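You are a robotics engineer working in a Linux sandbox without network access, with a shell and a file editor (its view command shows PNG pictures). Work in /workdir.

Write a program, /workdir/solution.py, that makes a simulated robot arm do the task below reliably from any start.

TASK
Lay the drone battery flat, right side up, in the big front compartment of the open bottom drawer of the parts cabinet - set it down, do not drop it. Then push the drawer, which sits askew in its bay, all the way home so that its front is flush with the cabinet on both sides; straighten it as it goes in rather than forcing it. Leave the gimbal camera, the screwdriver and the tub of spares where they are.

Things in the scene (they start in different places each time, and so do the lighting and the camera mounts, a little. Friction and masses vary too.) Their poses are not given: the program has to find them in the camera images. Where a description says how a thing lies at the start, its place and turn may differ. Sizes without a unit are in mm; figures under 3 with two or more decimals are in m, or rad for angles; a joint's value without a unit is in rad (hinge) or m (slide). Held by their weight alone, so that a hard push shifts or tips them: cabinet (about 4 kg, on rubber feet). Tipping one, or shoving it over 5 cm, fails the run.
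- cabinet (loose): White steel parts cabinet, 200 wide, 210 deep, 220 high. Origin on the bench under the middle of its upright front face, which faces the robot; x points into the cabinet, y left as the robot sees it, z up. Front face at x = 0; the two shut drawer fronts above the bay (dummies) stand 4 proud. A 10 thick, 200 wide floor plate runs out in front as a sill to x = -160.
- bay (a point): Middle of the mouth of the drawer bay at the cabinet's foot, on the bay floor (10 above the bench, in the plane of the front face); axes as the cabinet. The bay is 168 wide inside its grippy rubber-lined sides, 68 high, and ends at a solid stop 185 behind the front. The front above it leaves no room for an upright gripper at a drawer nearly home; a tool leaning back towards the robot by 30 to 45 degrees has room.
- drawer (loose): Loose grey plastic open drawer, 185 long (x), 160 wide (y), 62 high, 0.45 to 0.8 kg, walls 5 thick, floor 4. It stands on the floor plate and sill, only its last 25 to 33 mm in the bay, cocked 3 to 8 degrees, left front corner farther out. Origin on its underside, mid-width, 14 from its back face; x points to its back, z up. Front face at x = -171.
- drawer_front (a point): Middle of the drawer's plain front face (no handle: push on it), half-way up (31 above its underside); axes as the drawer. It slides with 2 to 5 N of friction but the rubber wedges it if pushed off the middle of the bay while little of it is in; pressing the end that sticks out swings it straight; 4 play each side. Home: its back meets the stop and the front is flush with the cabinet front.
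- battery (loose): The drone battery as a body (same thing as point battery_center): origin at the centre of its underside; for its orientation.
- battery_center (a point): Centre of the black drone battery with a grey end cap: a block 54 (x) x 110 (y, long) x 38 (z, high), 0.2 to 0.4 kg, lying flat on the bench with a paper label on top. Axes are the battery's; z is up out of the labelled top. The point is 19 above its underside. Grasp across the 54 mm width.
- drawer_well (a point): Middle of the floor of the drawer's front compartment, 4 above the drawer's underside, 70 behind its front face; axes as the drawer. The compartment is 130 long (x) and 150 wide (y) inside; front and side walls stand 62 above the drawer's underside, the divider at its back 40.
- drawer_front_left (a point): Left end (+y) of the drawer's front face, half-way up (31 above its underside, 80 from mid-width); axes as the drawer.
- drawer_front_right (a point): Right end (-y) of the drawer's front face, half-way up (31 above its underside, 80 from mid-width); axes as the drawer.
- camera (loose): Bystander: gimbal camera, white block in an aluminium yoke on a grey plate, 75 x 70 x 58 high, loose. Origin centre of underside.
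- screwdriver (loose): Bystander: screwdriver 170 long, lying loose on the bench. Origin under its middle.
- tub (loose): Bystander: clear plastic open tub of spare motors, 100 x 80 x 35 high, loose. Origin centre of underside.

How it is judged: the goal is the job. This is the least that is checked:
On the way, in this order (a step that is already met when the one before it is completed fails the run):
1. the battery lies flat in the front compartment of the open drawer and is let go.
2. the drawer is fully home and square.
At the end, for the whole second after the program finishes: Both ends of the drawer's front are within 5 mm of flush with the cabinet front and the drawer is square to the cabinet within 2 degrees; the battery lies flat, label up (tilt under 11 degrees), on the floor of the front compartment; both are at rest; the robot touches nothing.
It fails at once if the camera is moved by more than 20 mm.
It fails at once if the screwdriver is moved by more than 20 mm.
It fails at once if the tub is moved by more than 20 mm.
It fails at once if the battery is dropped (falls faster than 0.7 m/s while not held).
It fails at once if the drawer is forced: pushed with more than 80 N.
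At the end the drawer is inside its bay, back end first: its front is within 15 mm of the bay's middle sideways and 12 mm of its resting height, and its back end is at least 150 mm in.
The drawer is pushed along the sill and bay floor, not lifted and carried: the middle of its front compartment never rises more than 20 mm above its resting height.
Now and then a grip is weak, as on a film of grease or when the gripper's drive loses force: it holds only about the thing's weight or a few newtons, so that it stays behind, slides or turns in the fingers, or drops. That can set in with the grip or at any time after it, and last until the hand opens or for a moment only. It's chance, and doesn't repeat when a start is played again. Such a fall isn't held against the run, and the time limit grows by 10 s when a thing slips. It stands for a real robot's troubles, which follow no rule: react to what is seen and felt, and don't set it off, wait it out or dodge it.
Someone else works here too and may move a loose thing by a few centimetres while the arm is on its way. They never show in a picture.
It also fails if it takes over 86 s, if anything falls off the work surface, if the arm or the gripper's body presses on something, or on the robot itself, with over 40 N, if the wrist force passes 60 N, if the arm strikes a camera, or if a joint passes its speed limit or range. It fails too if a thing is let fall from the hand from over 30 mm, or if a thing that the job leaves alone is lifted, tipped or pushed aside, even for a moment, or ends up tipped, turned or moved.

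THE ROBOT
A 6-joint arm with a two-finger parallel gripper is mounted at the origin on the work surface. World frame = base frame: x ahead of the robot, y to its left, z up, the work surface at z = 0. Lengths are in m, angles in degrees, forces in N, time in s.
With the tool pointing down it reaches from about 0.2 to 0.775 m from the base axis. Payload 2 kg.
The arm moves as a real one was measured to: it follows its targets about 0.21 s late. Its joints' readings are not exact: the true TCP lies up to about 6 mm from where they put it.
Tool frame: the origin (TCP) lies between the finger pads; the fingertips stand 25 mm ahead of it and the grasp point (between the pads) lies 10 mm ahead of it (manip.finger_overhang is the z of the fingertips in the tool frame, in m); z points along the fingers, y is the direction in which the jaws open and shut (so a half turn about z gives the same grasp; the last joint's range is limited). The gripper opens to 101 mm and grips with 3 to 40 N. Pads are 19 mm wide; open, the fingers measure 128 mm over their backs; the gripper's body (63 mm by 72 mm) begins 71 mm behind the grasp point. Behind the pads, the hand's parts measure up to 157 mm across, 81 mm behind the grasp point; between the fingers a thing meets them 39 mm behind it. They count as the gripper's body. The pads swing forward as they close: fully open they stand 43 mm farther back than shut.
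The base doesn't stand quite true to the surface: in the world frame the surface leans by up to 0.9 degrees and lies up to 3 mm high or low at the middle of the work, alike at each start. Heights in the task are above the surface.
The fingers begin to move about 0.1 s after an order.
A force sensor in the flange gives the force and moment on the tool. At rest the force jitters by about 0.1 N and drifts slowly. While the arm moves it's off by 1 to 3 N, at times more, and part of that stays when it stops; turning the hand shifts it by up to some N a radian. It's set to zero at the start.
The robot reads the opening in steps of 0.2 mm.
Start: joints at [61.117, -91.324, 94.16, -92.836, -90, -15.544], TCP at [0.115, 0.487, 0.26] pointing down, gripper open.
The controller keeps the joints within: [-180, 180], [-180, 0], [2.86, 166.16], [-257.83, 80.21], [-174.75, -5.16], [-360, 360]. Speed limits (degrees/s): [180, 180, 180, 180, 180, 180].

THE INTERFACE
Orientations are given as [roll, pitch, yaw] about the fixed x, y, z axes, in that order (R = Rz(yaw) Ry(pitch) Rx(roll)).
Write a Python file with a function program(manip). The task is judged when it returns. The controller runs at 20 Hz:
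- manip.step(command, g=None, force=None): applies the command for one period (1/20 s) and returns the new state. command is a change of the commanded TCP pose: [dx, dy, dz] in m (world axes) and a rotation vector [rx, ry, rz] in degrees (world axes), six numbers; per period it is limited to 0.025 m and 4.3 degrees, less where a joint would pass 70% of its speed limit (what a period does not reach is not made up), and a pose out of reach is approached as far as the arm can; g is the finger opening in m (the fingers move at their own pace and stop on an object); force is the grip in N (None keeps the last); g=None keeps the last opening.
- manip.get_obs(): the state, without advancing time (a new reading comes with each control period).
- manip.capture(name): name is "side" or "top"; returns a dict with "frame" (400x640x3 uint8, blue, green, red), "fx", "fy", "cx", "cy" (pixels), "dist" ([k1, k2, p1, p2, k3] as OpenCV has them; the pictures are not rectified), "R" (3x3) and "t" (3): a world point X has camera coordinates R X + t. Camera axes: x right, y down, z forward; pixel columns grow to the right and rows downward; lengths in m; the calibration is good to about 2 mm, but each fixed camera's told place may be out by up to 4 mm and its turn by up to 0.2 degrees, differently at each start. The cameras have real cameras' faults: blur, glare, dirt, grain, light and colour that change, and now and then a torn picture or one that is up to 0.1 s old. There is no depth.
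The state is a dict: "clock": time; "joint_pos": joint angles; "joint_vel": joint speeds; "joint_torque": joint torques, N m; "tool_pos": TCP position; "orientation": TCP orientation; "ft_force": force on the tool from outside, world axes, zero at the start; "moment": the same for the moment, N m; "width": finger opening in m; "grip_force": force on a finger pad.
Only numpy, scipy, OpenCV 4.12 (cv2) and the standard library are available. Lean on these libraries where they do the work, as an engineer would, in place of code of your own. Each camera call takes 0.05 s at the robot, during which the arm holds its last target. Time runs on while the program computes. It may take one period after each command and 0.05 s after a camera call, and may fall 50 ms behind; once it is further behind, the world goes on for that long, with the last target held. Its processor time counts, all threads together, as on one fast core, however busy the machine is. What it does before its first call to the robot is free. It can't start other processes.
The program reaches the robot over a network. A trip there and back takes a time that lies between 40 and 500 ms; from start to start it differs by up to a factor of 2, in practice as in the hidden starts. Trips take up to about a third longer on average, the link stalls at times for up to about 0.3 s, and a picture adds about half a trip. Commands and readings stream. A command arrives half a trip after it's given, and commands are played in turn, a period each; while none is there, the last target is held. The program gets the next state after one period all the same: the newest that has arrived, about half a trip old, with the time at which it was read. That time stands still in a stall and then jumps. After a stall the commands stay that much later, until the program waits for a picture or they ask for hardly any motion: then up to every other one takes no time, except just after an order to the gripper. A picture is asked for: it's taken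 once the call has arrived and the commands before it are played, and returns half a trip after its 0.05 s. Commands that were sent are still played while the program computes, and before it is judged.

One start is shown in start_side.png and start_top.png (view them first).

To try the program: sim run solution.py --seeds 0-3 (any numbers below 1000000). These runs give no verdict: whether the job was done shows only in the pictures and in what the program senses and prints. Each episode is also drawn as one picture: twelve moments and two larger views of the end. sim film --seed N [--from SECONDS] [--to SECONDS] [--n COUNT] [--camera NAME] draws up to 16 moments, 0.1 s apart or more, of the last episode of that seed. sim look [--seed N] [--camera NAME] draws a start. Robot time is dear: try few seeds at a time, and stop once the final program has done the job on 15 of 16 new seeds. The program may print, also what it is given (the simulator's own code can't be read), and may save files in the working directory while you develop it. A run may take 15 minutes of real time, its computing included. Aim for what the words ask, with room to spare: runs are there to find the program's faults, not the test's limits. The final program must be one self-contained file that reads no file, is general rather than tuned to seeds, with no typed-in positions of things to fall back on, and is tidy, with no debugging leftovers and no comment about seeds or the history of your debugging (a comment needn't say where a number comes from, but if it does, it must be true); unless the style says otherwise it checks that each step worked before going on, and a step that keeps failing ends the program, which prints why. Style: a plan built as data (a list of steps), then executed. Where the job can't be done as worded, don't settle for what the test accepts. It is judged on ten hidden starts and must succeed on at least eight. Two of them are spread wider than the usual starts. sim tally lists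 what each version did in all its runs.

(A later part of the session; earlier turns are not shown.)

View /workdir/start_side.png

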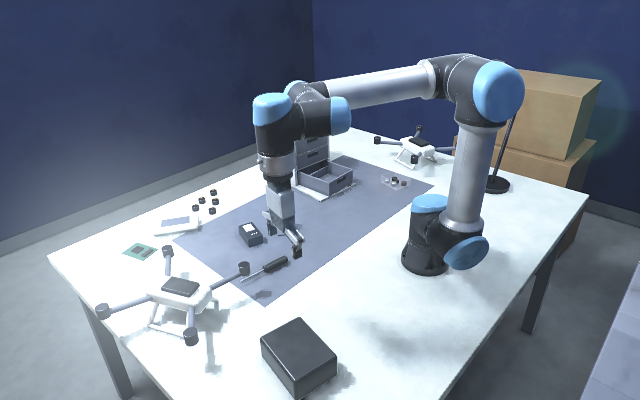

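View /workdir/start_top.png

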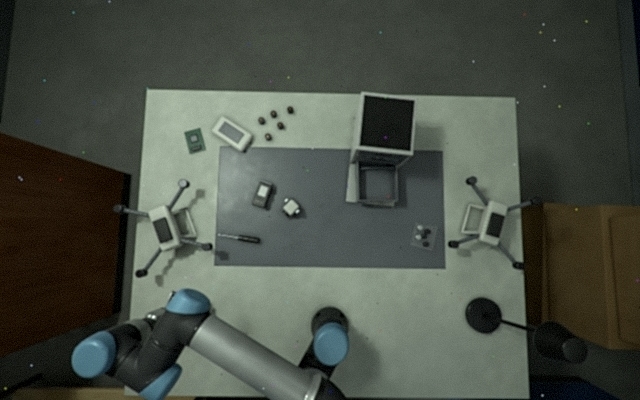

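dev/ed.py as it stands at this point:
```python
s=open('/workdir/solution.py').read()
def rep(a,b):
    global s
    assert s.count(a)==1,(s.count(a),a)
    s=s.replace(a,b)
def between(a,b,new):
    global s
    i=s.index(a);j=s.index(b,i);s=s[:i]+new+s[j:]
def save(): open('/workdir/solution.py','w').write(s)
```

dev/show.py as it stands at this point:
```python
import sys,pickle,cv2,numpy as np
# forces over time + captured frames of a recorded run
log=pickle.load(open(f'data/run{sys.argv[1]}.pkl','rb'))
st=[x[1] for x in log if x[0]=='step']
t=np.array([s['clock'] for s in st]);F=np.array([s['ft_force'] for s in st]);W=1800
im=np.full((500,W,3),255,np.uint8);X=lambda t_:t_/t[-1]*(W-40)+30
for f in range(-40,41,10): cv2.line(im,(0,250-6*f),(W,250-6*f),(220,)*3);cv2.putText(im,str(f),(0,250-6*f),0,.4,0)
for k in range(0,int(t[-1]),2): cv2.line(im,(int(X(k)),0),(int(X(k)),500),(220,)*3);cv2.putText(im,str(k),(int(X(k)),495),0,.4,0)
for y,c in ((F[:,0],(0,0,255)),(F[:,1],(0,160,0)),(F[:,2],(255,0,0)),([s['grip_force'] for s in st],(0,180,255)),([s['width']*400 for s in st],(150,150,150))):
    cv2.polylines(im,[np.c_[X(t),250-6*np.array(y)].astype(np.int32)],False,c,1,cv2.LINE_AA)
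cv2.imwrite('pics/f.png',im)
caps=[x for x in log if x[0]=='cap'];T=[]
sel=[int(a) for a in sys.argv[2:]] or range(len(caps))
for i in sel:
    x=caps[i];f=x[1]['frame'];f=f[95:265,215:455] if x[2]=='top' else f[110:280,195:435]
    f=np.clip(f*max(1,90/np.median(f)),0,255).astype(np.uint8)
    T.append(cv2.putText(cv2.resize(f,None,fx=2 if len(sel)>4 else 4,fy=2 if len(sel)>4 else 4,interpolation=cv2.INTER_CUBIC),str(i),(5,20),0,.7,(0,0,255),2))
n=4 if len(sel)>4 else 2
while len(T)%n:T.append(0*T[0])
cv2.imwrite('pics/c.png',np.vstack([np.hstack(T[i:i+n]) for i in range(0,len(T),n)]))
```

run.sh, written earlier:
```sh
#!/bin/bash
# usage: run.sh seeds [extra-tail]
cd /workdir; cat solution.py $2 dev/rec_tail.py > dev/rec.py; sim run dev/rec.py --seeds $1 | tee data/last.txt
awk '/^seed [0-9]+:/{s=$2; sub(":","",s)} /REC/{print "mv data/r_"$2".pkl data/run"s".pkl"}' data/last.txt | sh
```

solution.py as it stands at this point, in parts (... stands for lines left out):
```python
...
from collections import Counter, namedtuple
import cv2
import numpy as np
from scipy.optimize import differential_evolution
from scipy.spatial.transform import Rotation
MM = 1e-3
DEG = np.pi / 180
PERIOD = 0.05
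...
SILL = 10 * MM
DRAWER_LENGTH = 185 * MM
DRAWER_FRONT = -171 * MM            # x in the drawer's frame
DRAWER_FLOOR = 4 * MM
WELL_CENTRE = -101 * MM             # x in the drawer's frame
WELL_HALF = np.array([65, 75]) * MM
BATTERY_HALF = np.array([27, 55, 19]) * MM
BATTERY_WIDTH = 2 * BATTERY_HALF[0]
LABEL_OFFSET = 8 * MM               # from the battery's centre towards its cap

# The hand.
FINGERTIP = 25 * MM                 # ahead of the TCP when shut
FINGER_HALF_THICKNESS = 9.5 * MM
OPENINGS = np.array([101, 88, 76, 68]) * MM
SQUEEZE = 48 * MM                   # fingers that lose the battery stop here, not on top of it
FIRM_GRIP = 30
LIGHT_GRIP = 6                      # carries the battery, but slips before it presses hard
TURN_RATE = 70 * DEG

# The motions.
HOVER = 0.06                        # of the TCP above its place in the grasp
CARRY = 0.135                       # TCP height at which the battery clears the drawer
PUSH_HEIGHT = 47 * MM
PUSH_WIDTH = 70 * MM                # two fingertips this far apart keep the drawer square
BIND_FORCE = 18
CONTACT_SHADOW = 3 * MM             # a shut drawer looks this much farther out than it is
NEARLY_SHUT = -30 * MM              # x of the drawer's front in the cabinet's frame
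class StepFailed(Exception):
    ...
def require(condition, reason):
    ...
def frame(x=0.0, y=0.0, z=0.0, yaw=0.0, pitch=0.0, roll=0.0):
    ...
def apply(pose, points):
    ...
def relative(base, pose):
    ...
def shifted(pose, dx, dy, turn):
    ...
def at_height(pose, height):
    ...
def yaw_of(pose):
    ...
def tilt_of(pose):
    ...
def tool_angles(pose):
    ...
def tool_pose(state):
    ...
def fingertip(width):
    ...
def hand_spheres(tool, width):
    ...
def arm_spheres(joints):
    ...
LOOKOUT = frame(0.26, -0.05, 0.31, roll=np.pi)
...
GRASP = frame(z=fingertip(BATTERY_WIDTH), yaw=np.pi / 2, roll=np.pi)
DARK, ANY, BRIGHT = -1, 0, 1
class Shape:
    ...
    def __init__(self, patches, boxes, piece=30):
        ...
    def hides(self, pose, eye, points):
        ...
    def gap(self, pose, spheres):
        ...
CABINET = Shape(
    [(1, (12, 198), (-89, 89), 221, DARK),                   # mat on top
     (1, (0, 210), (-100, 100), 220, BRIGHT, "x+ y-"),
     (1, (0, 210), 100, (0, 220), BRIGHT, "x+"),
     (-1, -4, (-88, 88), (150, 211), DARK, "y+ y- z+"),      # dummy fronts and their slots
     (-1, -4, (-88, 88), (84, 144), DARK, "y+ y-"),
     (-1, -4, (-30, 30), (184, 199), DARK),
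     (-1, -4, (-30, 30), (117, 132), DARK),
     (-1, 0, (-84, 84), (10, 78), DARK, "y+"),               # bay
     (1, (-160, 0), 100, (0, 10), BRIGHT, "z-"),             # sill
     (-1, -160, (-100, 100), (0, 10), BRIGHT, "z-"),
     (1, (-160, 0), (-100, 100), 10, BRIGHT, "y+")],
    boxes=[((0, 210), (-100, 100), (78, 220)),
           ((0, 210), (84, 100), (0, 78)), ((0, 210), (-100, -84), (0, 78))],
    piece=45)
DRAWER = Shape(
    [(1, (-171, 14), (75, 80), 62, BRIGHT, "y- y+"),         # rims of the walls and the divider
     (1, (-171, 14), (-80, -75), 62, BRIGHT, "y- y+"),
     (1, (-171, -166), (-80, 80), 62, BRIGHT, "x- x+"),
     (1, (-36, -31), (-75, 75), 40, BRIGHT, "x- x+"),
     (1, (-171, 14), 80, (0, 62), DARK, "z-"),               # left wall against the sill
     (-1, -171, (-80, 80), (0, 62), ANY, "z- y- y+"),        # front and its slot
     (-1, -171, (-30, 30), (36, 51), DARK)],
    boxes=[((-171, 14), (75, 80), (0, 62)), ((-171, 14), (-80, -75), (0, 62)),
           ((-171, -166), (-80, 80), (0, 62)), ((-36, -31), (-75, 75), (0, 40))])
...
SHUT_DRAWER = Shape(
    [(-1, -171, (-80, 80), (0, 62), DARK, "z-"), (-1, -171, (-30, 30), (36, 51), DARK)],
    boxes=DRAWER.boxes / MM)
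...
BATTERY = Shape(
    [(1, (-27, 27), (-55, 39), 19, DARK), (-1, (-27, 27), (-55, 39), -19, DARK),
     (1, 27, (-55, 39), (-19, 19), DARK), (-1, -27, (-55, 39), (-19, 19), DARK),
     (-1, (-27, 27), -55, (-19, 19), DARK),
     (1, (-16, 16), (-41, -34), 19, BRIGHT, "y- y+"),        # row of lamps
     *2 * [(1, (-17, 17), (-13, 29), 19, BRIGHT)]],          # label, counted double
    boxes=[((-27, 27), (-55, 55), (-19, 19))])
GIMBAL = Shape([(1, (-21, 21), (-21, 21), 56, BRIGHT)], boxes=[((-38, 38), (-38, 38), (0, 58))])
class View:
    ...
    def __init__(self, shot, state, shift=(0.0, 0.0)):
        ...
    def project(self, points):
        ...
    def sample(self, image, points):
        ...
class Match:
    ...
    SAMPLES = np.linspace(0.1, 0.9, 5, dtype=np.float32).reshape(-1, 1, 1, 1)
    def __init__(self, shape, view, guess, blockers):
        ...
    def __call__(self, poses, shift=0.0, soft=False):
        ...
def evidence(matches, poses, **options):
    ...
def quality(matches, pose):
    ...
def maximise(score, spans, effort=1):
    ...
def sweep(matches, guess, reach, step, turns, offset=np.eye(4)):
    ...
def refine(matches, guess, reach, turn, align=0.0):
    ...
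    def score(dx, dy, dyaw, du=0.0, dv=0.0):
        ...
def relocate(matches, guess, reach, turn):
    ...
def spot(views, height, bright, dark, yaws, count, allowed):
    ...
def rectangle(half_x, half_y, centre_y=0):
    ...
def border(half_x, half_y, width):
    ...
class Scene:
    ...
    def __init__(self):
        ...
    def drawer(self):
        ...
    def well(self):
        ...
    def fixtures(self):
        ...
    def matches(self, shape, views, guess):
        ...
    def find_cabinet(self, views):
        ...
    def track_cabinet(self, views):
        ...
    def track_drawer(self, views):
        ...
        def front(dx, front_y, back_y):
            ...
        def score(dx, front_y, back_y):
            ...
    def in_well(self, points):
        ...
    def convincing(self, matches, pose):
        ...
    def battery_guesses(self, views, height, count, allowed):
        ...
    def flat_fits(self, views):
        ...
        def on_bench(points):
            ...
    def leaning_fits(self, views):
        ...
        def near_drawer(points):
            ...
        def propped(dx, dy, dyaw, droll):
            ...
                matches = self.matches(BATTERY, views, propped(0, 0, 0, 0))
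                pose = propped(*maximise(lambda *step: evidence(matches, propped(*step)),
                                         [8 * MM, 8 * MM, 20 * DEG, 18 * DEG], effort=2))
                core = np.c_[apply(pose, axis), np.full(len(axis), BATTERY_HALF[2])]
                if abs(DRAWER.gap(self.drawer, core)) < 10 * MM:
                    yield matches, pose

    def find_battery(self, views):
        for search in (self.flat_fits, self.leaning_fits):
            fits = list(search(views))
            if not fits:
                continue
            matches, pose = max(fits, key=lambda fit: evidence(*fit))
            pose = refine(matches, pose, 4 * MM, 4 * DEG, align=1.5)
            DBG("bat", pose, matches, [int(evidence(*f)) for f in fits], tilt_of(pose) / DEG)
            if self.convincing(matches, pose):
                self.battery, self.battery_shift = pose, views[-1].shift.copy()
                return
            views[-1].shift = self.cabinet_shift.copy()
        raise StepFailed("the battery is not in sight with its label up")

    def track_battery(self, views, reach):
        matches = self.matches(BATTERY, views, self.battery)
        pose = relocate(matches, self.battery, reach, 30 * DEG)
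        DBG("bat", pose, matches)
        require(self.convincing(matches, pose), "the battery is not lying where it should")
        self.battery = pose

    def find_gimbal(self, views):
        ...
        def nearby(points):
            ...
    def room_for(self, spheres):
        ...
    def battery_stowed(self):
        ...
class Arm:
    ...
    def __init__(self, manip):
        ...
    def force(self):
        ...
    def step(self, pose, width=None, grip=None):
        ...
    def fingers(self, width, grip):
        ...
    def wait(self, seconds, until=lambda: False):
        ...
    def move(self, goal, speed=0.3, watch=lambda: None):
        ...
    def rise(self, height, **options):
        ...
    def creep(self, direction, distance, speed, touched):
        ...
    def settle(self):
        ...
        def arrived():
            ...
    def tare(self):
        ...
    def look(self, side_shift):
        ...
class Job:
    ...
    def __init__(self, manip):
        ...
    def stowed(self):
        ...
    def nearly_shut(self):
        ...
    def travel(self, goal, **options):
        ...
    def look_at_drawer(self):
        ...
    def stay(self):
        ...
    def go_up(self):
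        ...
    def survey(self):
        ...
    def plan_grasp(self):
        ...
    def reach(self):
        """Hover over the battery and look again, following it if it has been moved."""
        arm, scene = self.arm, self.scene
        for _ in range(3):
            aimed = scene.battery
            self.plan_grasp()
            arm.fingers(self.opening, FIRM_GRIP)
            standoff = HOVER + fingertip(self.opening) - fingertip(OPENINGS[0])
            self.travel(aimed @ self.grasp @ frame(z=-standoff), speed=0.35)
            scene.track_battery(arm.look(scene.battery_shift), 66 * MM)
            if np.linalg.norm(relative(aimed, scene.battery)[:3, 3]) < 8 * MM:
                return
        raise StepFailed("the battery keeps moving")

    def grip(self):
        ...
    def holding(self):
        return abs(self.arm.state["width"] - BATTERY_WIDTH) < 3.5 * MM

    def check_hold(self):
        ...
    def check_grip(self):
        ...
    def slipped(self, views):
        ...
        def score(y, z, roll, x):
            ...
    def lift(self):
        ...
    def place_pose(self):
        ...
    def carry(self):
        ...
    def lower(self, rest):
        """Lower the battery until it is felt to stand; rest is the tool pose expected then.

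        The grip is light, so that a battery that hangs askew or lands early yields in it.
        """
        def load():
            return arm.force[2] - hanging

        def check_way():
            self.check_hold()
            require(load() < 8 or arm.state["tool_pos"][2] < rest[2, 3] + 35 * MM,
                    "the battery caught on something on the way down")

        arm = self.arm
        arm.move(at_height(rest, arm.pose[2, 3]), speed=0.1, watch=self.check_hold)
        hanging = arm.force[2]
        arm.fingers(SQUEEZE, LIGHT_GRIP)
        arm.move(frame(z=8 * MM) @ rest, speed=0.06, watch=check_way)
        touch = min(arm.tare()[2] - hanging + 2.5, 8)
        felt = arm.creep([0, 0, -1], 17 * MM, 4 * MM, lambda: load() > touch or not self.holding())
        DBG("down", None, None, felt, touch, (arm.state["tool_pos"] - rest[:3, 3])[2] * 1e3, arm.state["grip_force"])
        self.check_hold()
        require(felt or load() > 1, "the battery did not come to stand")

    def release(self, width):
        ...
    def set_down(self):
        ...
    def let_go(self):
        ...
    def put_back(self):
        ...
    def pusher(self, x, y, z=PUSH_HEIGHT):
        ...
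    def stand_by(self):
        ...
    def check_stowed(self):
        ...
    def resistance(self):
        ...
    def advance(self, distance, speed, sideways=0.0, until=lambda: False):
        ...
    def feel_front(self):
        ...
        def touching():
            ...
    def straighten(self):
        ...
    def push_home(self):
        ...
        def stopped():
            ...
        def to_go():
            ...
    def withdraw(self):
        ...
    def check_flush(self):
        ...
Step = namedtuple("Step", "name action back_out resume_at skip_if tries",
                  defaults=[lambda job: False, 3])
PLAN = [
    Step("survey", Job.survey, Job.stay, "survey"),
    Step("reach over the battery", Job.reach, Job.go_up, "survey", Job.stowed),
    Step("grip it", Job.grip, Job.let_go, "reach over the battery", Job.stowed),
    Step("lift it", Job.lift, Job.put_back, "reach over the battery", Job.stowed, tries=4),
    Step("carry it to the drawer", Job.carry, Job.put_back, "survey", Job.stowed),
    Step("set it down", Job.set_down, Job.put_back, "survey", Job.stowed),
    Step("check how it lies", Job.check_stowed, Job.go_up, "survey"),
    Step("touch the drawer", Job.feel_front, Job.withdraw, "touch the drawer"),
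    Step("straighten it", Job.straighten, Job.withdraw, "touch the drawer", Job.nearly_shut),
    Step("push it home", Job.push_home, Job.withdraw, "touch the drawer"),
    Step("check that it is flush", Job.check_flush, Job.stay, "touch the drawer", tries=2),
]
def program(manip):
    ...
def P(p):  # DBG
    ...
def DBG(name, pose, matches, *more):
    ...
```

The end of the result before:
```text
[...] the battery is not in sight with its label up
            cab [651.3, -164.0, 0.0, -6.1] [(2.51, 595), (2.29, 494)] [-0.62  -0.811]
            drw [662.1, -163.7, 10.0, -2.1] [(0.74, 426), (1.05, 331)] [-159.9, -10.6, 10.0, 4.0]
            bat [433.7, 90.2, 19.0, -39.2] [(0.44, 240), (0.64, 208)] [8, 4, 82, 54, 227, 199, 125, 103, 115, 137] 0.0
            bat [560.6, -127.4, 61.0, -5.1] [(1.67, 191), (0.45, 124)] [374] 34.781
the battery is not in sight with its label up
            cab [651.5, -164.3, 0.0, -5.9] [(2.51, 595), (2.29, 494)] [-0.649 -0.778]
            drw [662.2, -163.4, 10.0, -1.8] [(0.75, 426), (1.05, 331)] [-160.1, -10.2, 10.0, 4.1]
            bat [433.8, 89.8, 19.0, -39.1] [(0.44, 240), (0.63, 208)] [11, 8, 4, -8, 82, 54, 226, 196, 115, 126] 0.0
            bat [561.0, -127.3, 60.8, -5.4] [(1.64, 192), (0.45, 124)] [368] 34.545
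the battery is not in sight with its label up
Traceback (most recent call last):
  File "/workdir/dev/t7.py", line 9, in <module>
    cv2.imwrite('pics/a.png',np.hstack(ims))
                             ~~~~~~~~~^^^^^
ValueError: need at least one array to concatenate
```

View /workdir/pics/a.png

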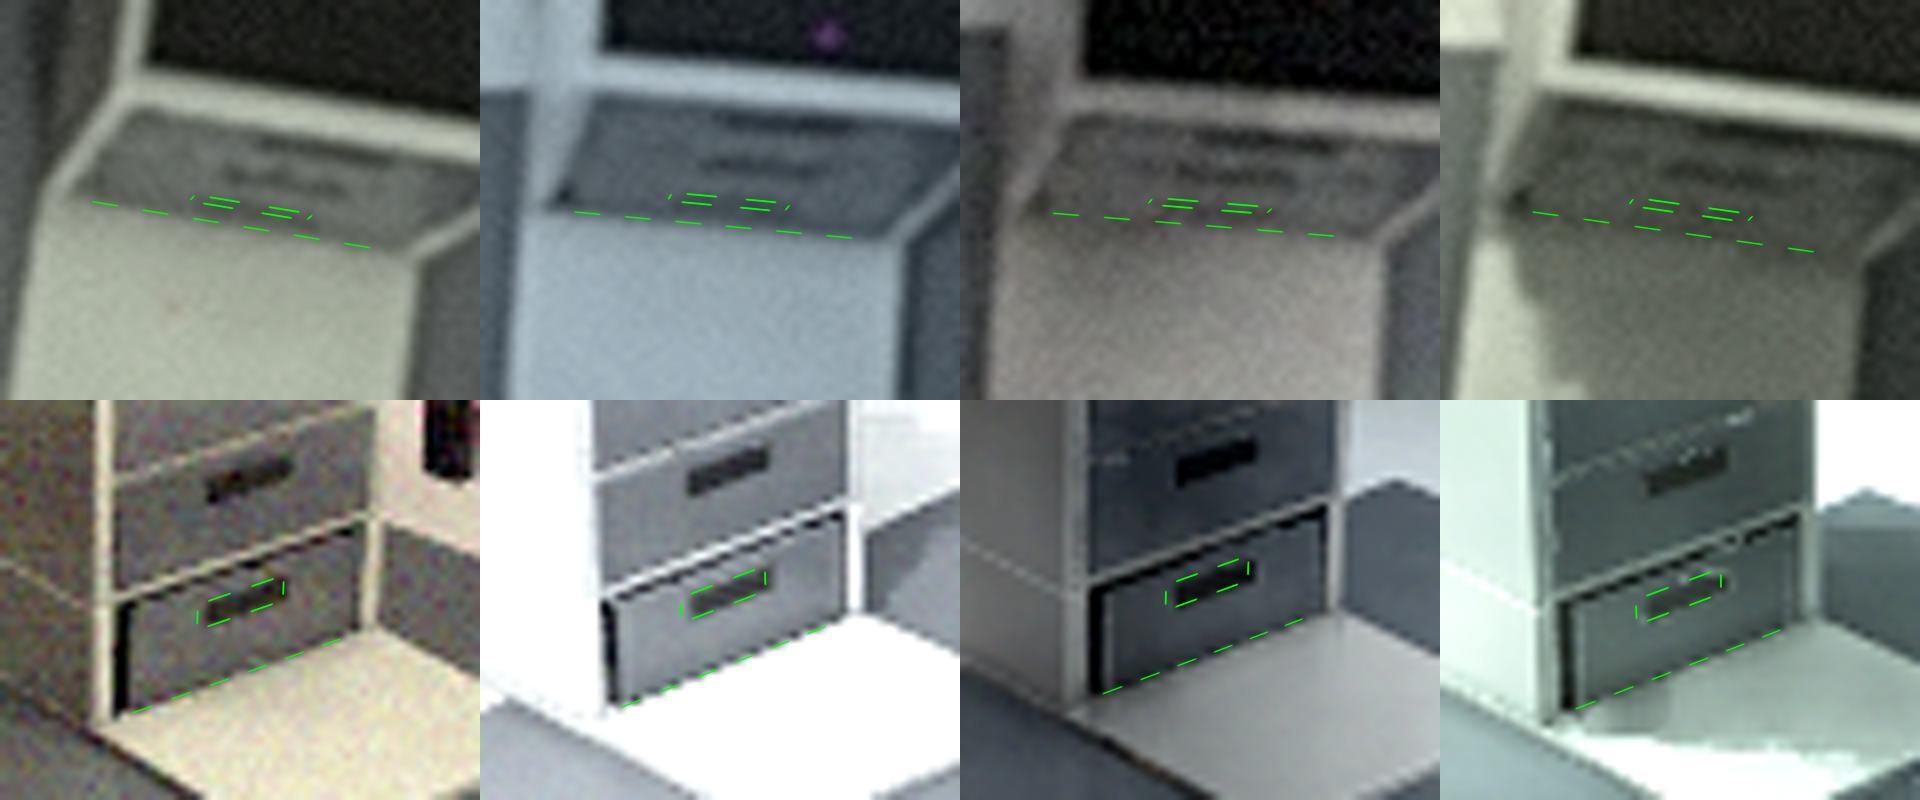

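```bash
cd /workdir/dev; python3 - <<'E'
from ed import *
between("    def find_battery(","    def track_battery(",'''    def find_battery(self, views):
        def best(fits):
            return max(fits, key=lambda fit: evidence(*fit), default=(None, None))

        matches, pose = best(self.flat_fits(views))
        if matches:
            pose = refine(matches, pose, 4 * MM, 4 * DEG, align=1.5)
            DBG("bat", pose, matches)
        if not (matches and self.convincing(matches, pose)):
            views[-1].shift = self.cabinet_shift.copy()
            matches, pose = best(self.leaning_fits(views))
            require(matches and quality(matches, pose) > 0.9,
                    "the battery is not in sight with its label up")
            DBG("leaning", pose, matches, tilt_of(pose) / DEG)
        self.battery, self.battery_shift = pose, views[-1].shift.copy()

''')
rep("""            scene.track_battery(arm.look(scene.battery_shift), 66 * MM)
""","""            if tilt_of(aimed) < DEG:
                scene.track_battery(arm.look(scene.battery_shift), 66 * MM)
""")
save()
E
cd ..; cat > dev/inj_low.py <<'E'

# fault: the battery is already lying on the floor and the emptied fingers come down on it
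def _low(self):
    arm = self.arm
    rest = self.place_pose()
    self.lower(rest); self.release(0.068)
    arm.fingers(SQUEEZE, LIGHT_GRIP); arm.wait(0.7)
    print("width", arm.state["width"])
    arm.move(frame(z=0.008) @ rest, 0.06); arm.wait(0.5)
    print("width", arm.state["width"], arm.force)
    self.release(0.068)
PLAN[5:] = [PLAN[5]._replace(action=_low)]
E
(dev/run.sh 1 dev/inj_rim.py; dev/run.sh 5 dev/inj_lean.py; dev/run.sh 10 dev/inj_low.py) | grep -v "cab \["
```

```text
seed 1: ran (73.82 s, 3.29 s of it while the program computed)
  peaks (forces smoothed over 0.04 s; joint_speed as a share of its limit): {'wrist_N': 21.97, 'joint_speed': 0.62}
  printed:
      0.0 s: survey
                drw [685.7, -125.0, 10.0, 10.9] [(0.7, 409), (1.11, 318)] [-158.8, -14.6, 10.0, 5.1]
                bat [477.1, 118.6, 19.0, 35.3] [(1.84, 210), (1.98, 178)]
      2.8 s: reach over the battery
                rooms [51. 35. 27. 22.]
                bat [477.6, 118.1, 19.0, 35.7] [(0.19, 11), (1.96, 178)]
      6.1 s: grip it
                grip 0.053 31.304
      8.9 s: lift it
                slip [478.7, 116.5, 118.1, 35.7] [(0.39, 20), (2.37, 129)] [-2.  -0.9 -3.1 -0. ] 337 [-2.  -0.9 -3.2 -0.2] 337
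     11.2 s: carry it to the drawer
                drw [686.2, -125.2, 10.0, 11.0] [(0.37, 37), (1.09, 302)] [-158.3, -16.4, 10.0, 5.6]
                slip [561.1, -104.3, 116.6, 10.9] [(0.0, 0), (2.3, 110)] [-2.9 -2.3 -4.2 -2.6] 253 [-11.5  -6.8  -4.2   3.1] 252
     14.0 s: set it down
             failed: the battery caught on something on the way down
                down False 6.652 -9.047 6.801
     29.6 s: survey
                drw [672.5, -126.6, 10.0, 1.0] [(0.55, 422), (1.1, 325)] [-172.3, 13.6, 10.0, -4.5]
                bat [468.3, 132.9, 19.0, 34.2] [(1.86, 210), (2.01, 181)]
     31.9 s: reach over the battery
                rooms [51. 35. 27. 22.]
                bat [469.0, 132.7, 19.0, 33.7] [(0.12, 14), (1.98, 182)]
     35.1 s: grip it
                grip 0.053 30.692
     37.9 s: lift it
                slip [472.1, 130.5, 115.7, 33.7] [(0.44, 24), (2.42, 127)] [-3.5 -3.3 -1.6  1.4] 343 [-2.9 -3.1 -1.4  1.2] 344
     40.1 s: carry it to the drawer
                drw [669.9, -125.7, 10.0, 0.3] [(0.93, 152), (0.91, 330)] [-174.5, 15.5, 10.0, -4.9]
                slip [550.4, -132.6, 115.2, 1.0] [(0.0, 0), (2.18, 109)] [-2.3 -3.8 -3.5 -2.2] 238 [-9.3 -7.8 -3.6  3.5] 238
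     43.1 s: set it down
                down True 2.529 2.192 11.521
     49.6 s: check how it lies
                drw [670.1, -126.0, 10.0, 1.1] [(0.77, 441), (1.02, 291)] [-174.4, 13.6, 10.0, -4.3]
                bat [569.6, -127.7, 33.0, -2.0] [(1.49, 212), (1.71, 140)]
                stowed [0.5, 0.2, -0.0, -3.1]
     53.4 s: touch the drawer
                home at 6.69
     57.5 s: straighten it
                drw [690.8, -124.5, 10.0, 6.5] [(1.05, 292), (1.06, 242)] [-154.6, -0.9, 10.0, 0.8]
     60.1 s: push it home
                home True [10.209  0.395 -4.903] 3.732 4.379
     68.3 s: check that it is flush
                drw [842.9, -113.2, 10.0, 4.5] [(1.36, 69), (1.6, 53)] [-2.5, 1.4, 10.0, -1.4]
                ends [-0.548 -4.375]
    Done: the battery lies in the drawer and the drawer is home.
    REC 51989
seed 1 drawn, picture: /workdir/pics/film_28_1.png
1 run
seed 5: ran (73.68 s, 3.74 s of it while the program computed)
  peaks (forces smoothed over 0.04 s; joint_speed as a share of its limit): {'wrist_N': 24.52, 'joint_speed': 0.52}
  printed:
      0.0 s: survey
                drw [662.1, -164.3, 10.0, -2.1] [(0.72, 413), (1.16, 331)] [-160.1, -10.2, 10.0, 3.8]
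                bat [659.7, 200.3, 19.0, -30.5] [(1.46, 241), (1.72, 199)]
      3.0 s: reach over the battery
                rooms [51. 35. 27. 22.]
                bat [659.9, 200.6, 19.0, -30.4] [(0.0, 0), (1.7, 199)]
      6.9 s: grip it
                grip 0.053 31.208
      9.8 s: lift it
                slip [659.4, 198.4, 117.8, -30.4] [(0.0, 0), (2.0, 148)] [-2.1 -1.2 -0.7  0.7] 296 [-1.5  0.2 -0.8 -2.6] 296
     12.3 s: carry it to the drawer
                drw [659.8, -165.6, 10.0, -2.7] [(0.84, 162), (1.16, 318)] [-162.3, -10.0, 10.0, 3.3]
                slip [539.5, -152.0, 119.1, -2.1] [(0.17, 6), (2.01, 107)] [ 6.3  0.1 -1.  -3. ] 229 [ 8.1  1.4 -1.  -4.8] 230
     16.4 s: set it down
     22.7 s: check how it lies
                drw [662.1, -163.7, 10.0, -2.1] [(0.76, 432), (0.96, 257)] [-160.2, -9.6, 10.0, 3.8]
                bat [565.4, -147.8, 33.0, -7.7] [(1.48, 213), (-0.22, 140)]
             failed: the battery is not lying where it should
     27.4 s: survey
                drw [661.9, -163.4, 10.0, -1.9] [(0.75, 426), (1.04, 331)] [-160.1, -10.6, 10.0, 4.2]
                bat [433.8, 89.6, 19.0, -39.1] [(0.45, 240), (0.62, 208)]
                leaning [559.8, -127.1, 61.2, -4.0] [(1.66, 191), (0.64, 20)] 35.178
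     29.8 s: reach over the battery
                rooms [15.  7. 10. 13.]
     32.7 s: grip it
                grip 0.054 30.999
     35.4 s: lift it
                slip [557.2, -131.3, 123.4, -4.0] [(0.01, 1), (1.66, 106)] [ 4.9  4.4 -3.9 -2.3] 178 [ 6.6  5.3 -4.1 -4. ] 178
     38.7 s: carry it to the drawer
                drw [660.1, -165.2, 10.0, -2.6] [(0.84, 163), (1.14, 318)] [-162.2, -10.2, 10.0, 3.4]
                slip [538.8, -150.8, 121.8, -1.9] [(0.18, 5), (2.1, 106)] [ 7.   2.9  0.2 -3.5] 238 [ 9.5  3.8  0.8 -4.9] 241
     40.8 s: set it down
                down True 1.273 1.285 10.837
     47.8 s: check how it lies
                drw [661.2, -163.6, 10.0, -2.0] [(0.79, 432), (1.11, 255)] [-161.0, -10.1, 10.0, 3.9]
                bat [560.7, -155.2, 33.0, -1.2] [(1.66, 213), (1.48, 138)]
                stowed [0.3, 4.9, -0.0, 0.8]
     51.8 s: touch the drawer
                home at 3.658
     55.9 s: straighten it
                drw [677.1, -167.1, 10.0, -5.5] [(0.93, 255), (1.45, 228)] [-145.6, -1.8, 10.0, 0.5]
     58.5 s: push it home
                home True [12.384 -0.607 -6.82 ] 5.647 1.683
     68.0 s: check that it is flush
                drw [819.2, -185.6, 10.0, -6.5] [(1.36, 69), (1.76, 58)] [-2.6, -2.2, 10.0, -0.5]
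                ends [-1.858 -3.356]
    Done: the battery lies in the drawer and the drawer is home.
    REC 40030
seed 5 drawn, picture: /workdir/pics/film_29_5.png
1 run
seed 10: stopped at 24.14 s: the force at the wrist passed 60 N (24.14 s, 1.46 s of it while the program computed)
  peaks (forces smoothed over 0.04 s; joint_speed as a share of its limit): {'wrist_N': 63.67, 'joint_speed': 0.53}
  printed:
      0.0 s: survey
                drw [598.2, -229.0, 10.0, -1.1] [(0.67, 413), (1.04, 333)] [-157.7, -21.9, 10.0, 7.2]
                bat [496.2, 187.1, 19.0, -146.1] [(1.98, 210), (1.68, 236)]
      2.9 s: reach over the battery
                rooms [51. 35. 27. 22.]
                bat [496.9, 186.2, 19.0, -146.0] [(0.58, 9), (1.68, 236)]
      6.2 s: grip it
                grip 0.053 32.192
      9.0 s: lift it
                slip [497.9, 183.8, 117.4, -146.0] [(0.55, 11), (1.82, 189)] [ 2.6 -1.6  2.1  0.5] 388 [ 2.3 -1.3  2.1  0.5] 388
     11.3 s: carry it to the drawer
                drw [599.0, -229.1, 10.0, -2.2] [(0.98, 184), (0.92, 259)] [-157.1, -19.5, 10.0, 6.3]
                slip [477.0, -216.8, 116.4, -1.1] [(1.38, 37), (2.0, 112)] [ 7.  -2.6 -3.8 -1.6] 334 [10.7 -1.9 -0.  -1.8] 343
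     15.2 s: set it down
                down True 3.341 3.228 11.562
    width 0.048018000000000005
    REC 15267
seed 10 drawn, picture: /workdir/pics/film_30_10.png
1 run
```

```bash
cd /workdir/dev; python3 - <<'E'
from ed import *
rep("SQUEEZE = 48 * MM                   # fingers that lose the battery stop here, not on top of it\n",
    "SQUEEZE = 48 * MM                   # where the fingers stop if they lose the battery\n"
    "LIGHT_SQUEEZE = 52.8 * MM           # the same on the way down: they then slide past it\n")
rep("""        hanging = arm.force[2]
        arm.fingers(SQUEEZE, LIGHT_GRIP)""","""        hanging = arm.force[2]
        arm.fingers(LIGHT_SQUEEZE, LIGHT_GRIP)""")
rep("""        return abs(self.arm.state["width"] - BATTERY_WIDTH) < 3.5 * MM
""","""        state = self.arm.state
        return abs(state["width"] - BATTERY_WIDTH) < 3.5 * MM and state["grip_force"] > 0.5
""")
save()
E
cd ..; sed -i 's/arm.fingers(SQUEEZE/arm.fingers(LIGHT_SQUEEZE/' dev/inj_low.py;  dev/run.sh 10 dev/inj_low.py | grep -v "cab \[\|drw\|bat \["; python3 dev/show.py 10
```

View /workdir/pics/f.png

```text
seed 10: ran (27.48 s, 1.44 s of it while the program computed)
  peaks (forces smoothed over 0.04 s; joint_speed as a share of its limit): {'wrist_N': 28.57, 'joint_speed': 0.53}
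  printed:
      0.0 s: survey
      2.9 s: reach over the battery
                rooms [51. 35. 27. 22.]
      6.2 s: grip it
                grip 0.053 31.362
      9.0 s: lift it
                slip [497.9, 184.0, 117.6, -146.0] [(0.54, 10), (1.86, 189)] [ 2.4 -1.4  2.2  0.5] 395 [ 2.6 -1.6  2.   0.5] 395
     11.3 s: carry it to the drawer
                slip [476.8, -216.8, 116.4, -1.1] [(1.35, 37), (2.02, 111)] [ 7.  -2.6 -3.7 -1.8] 334 [10.1 -2.1 -0.5 -1.9] 343
     15.2 s: set it down
                down True 3.277 3.224 11.561
    width 0.05285
    width 0.053907000000000004 [ 0.54434759 -1.0628202  13.68588593]
    Done: the battery lies in the drawer and the drawer is home.
    REC 15267
seed 10 drawn, picture: /workdir/pics/film_31_10.png
1 run
```

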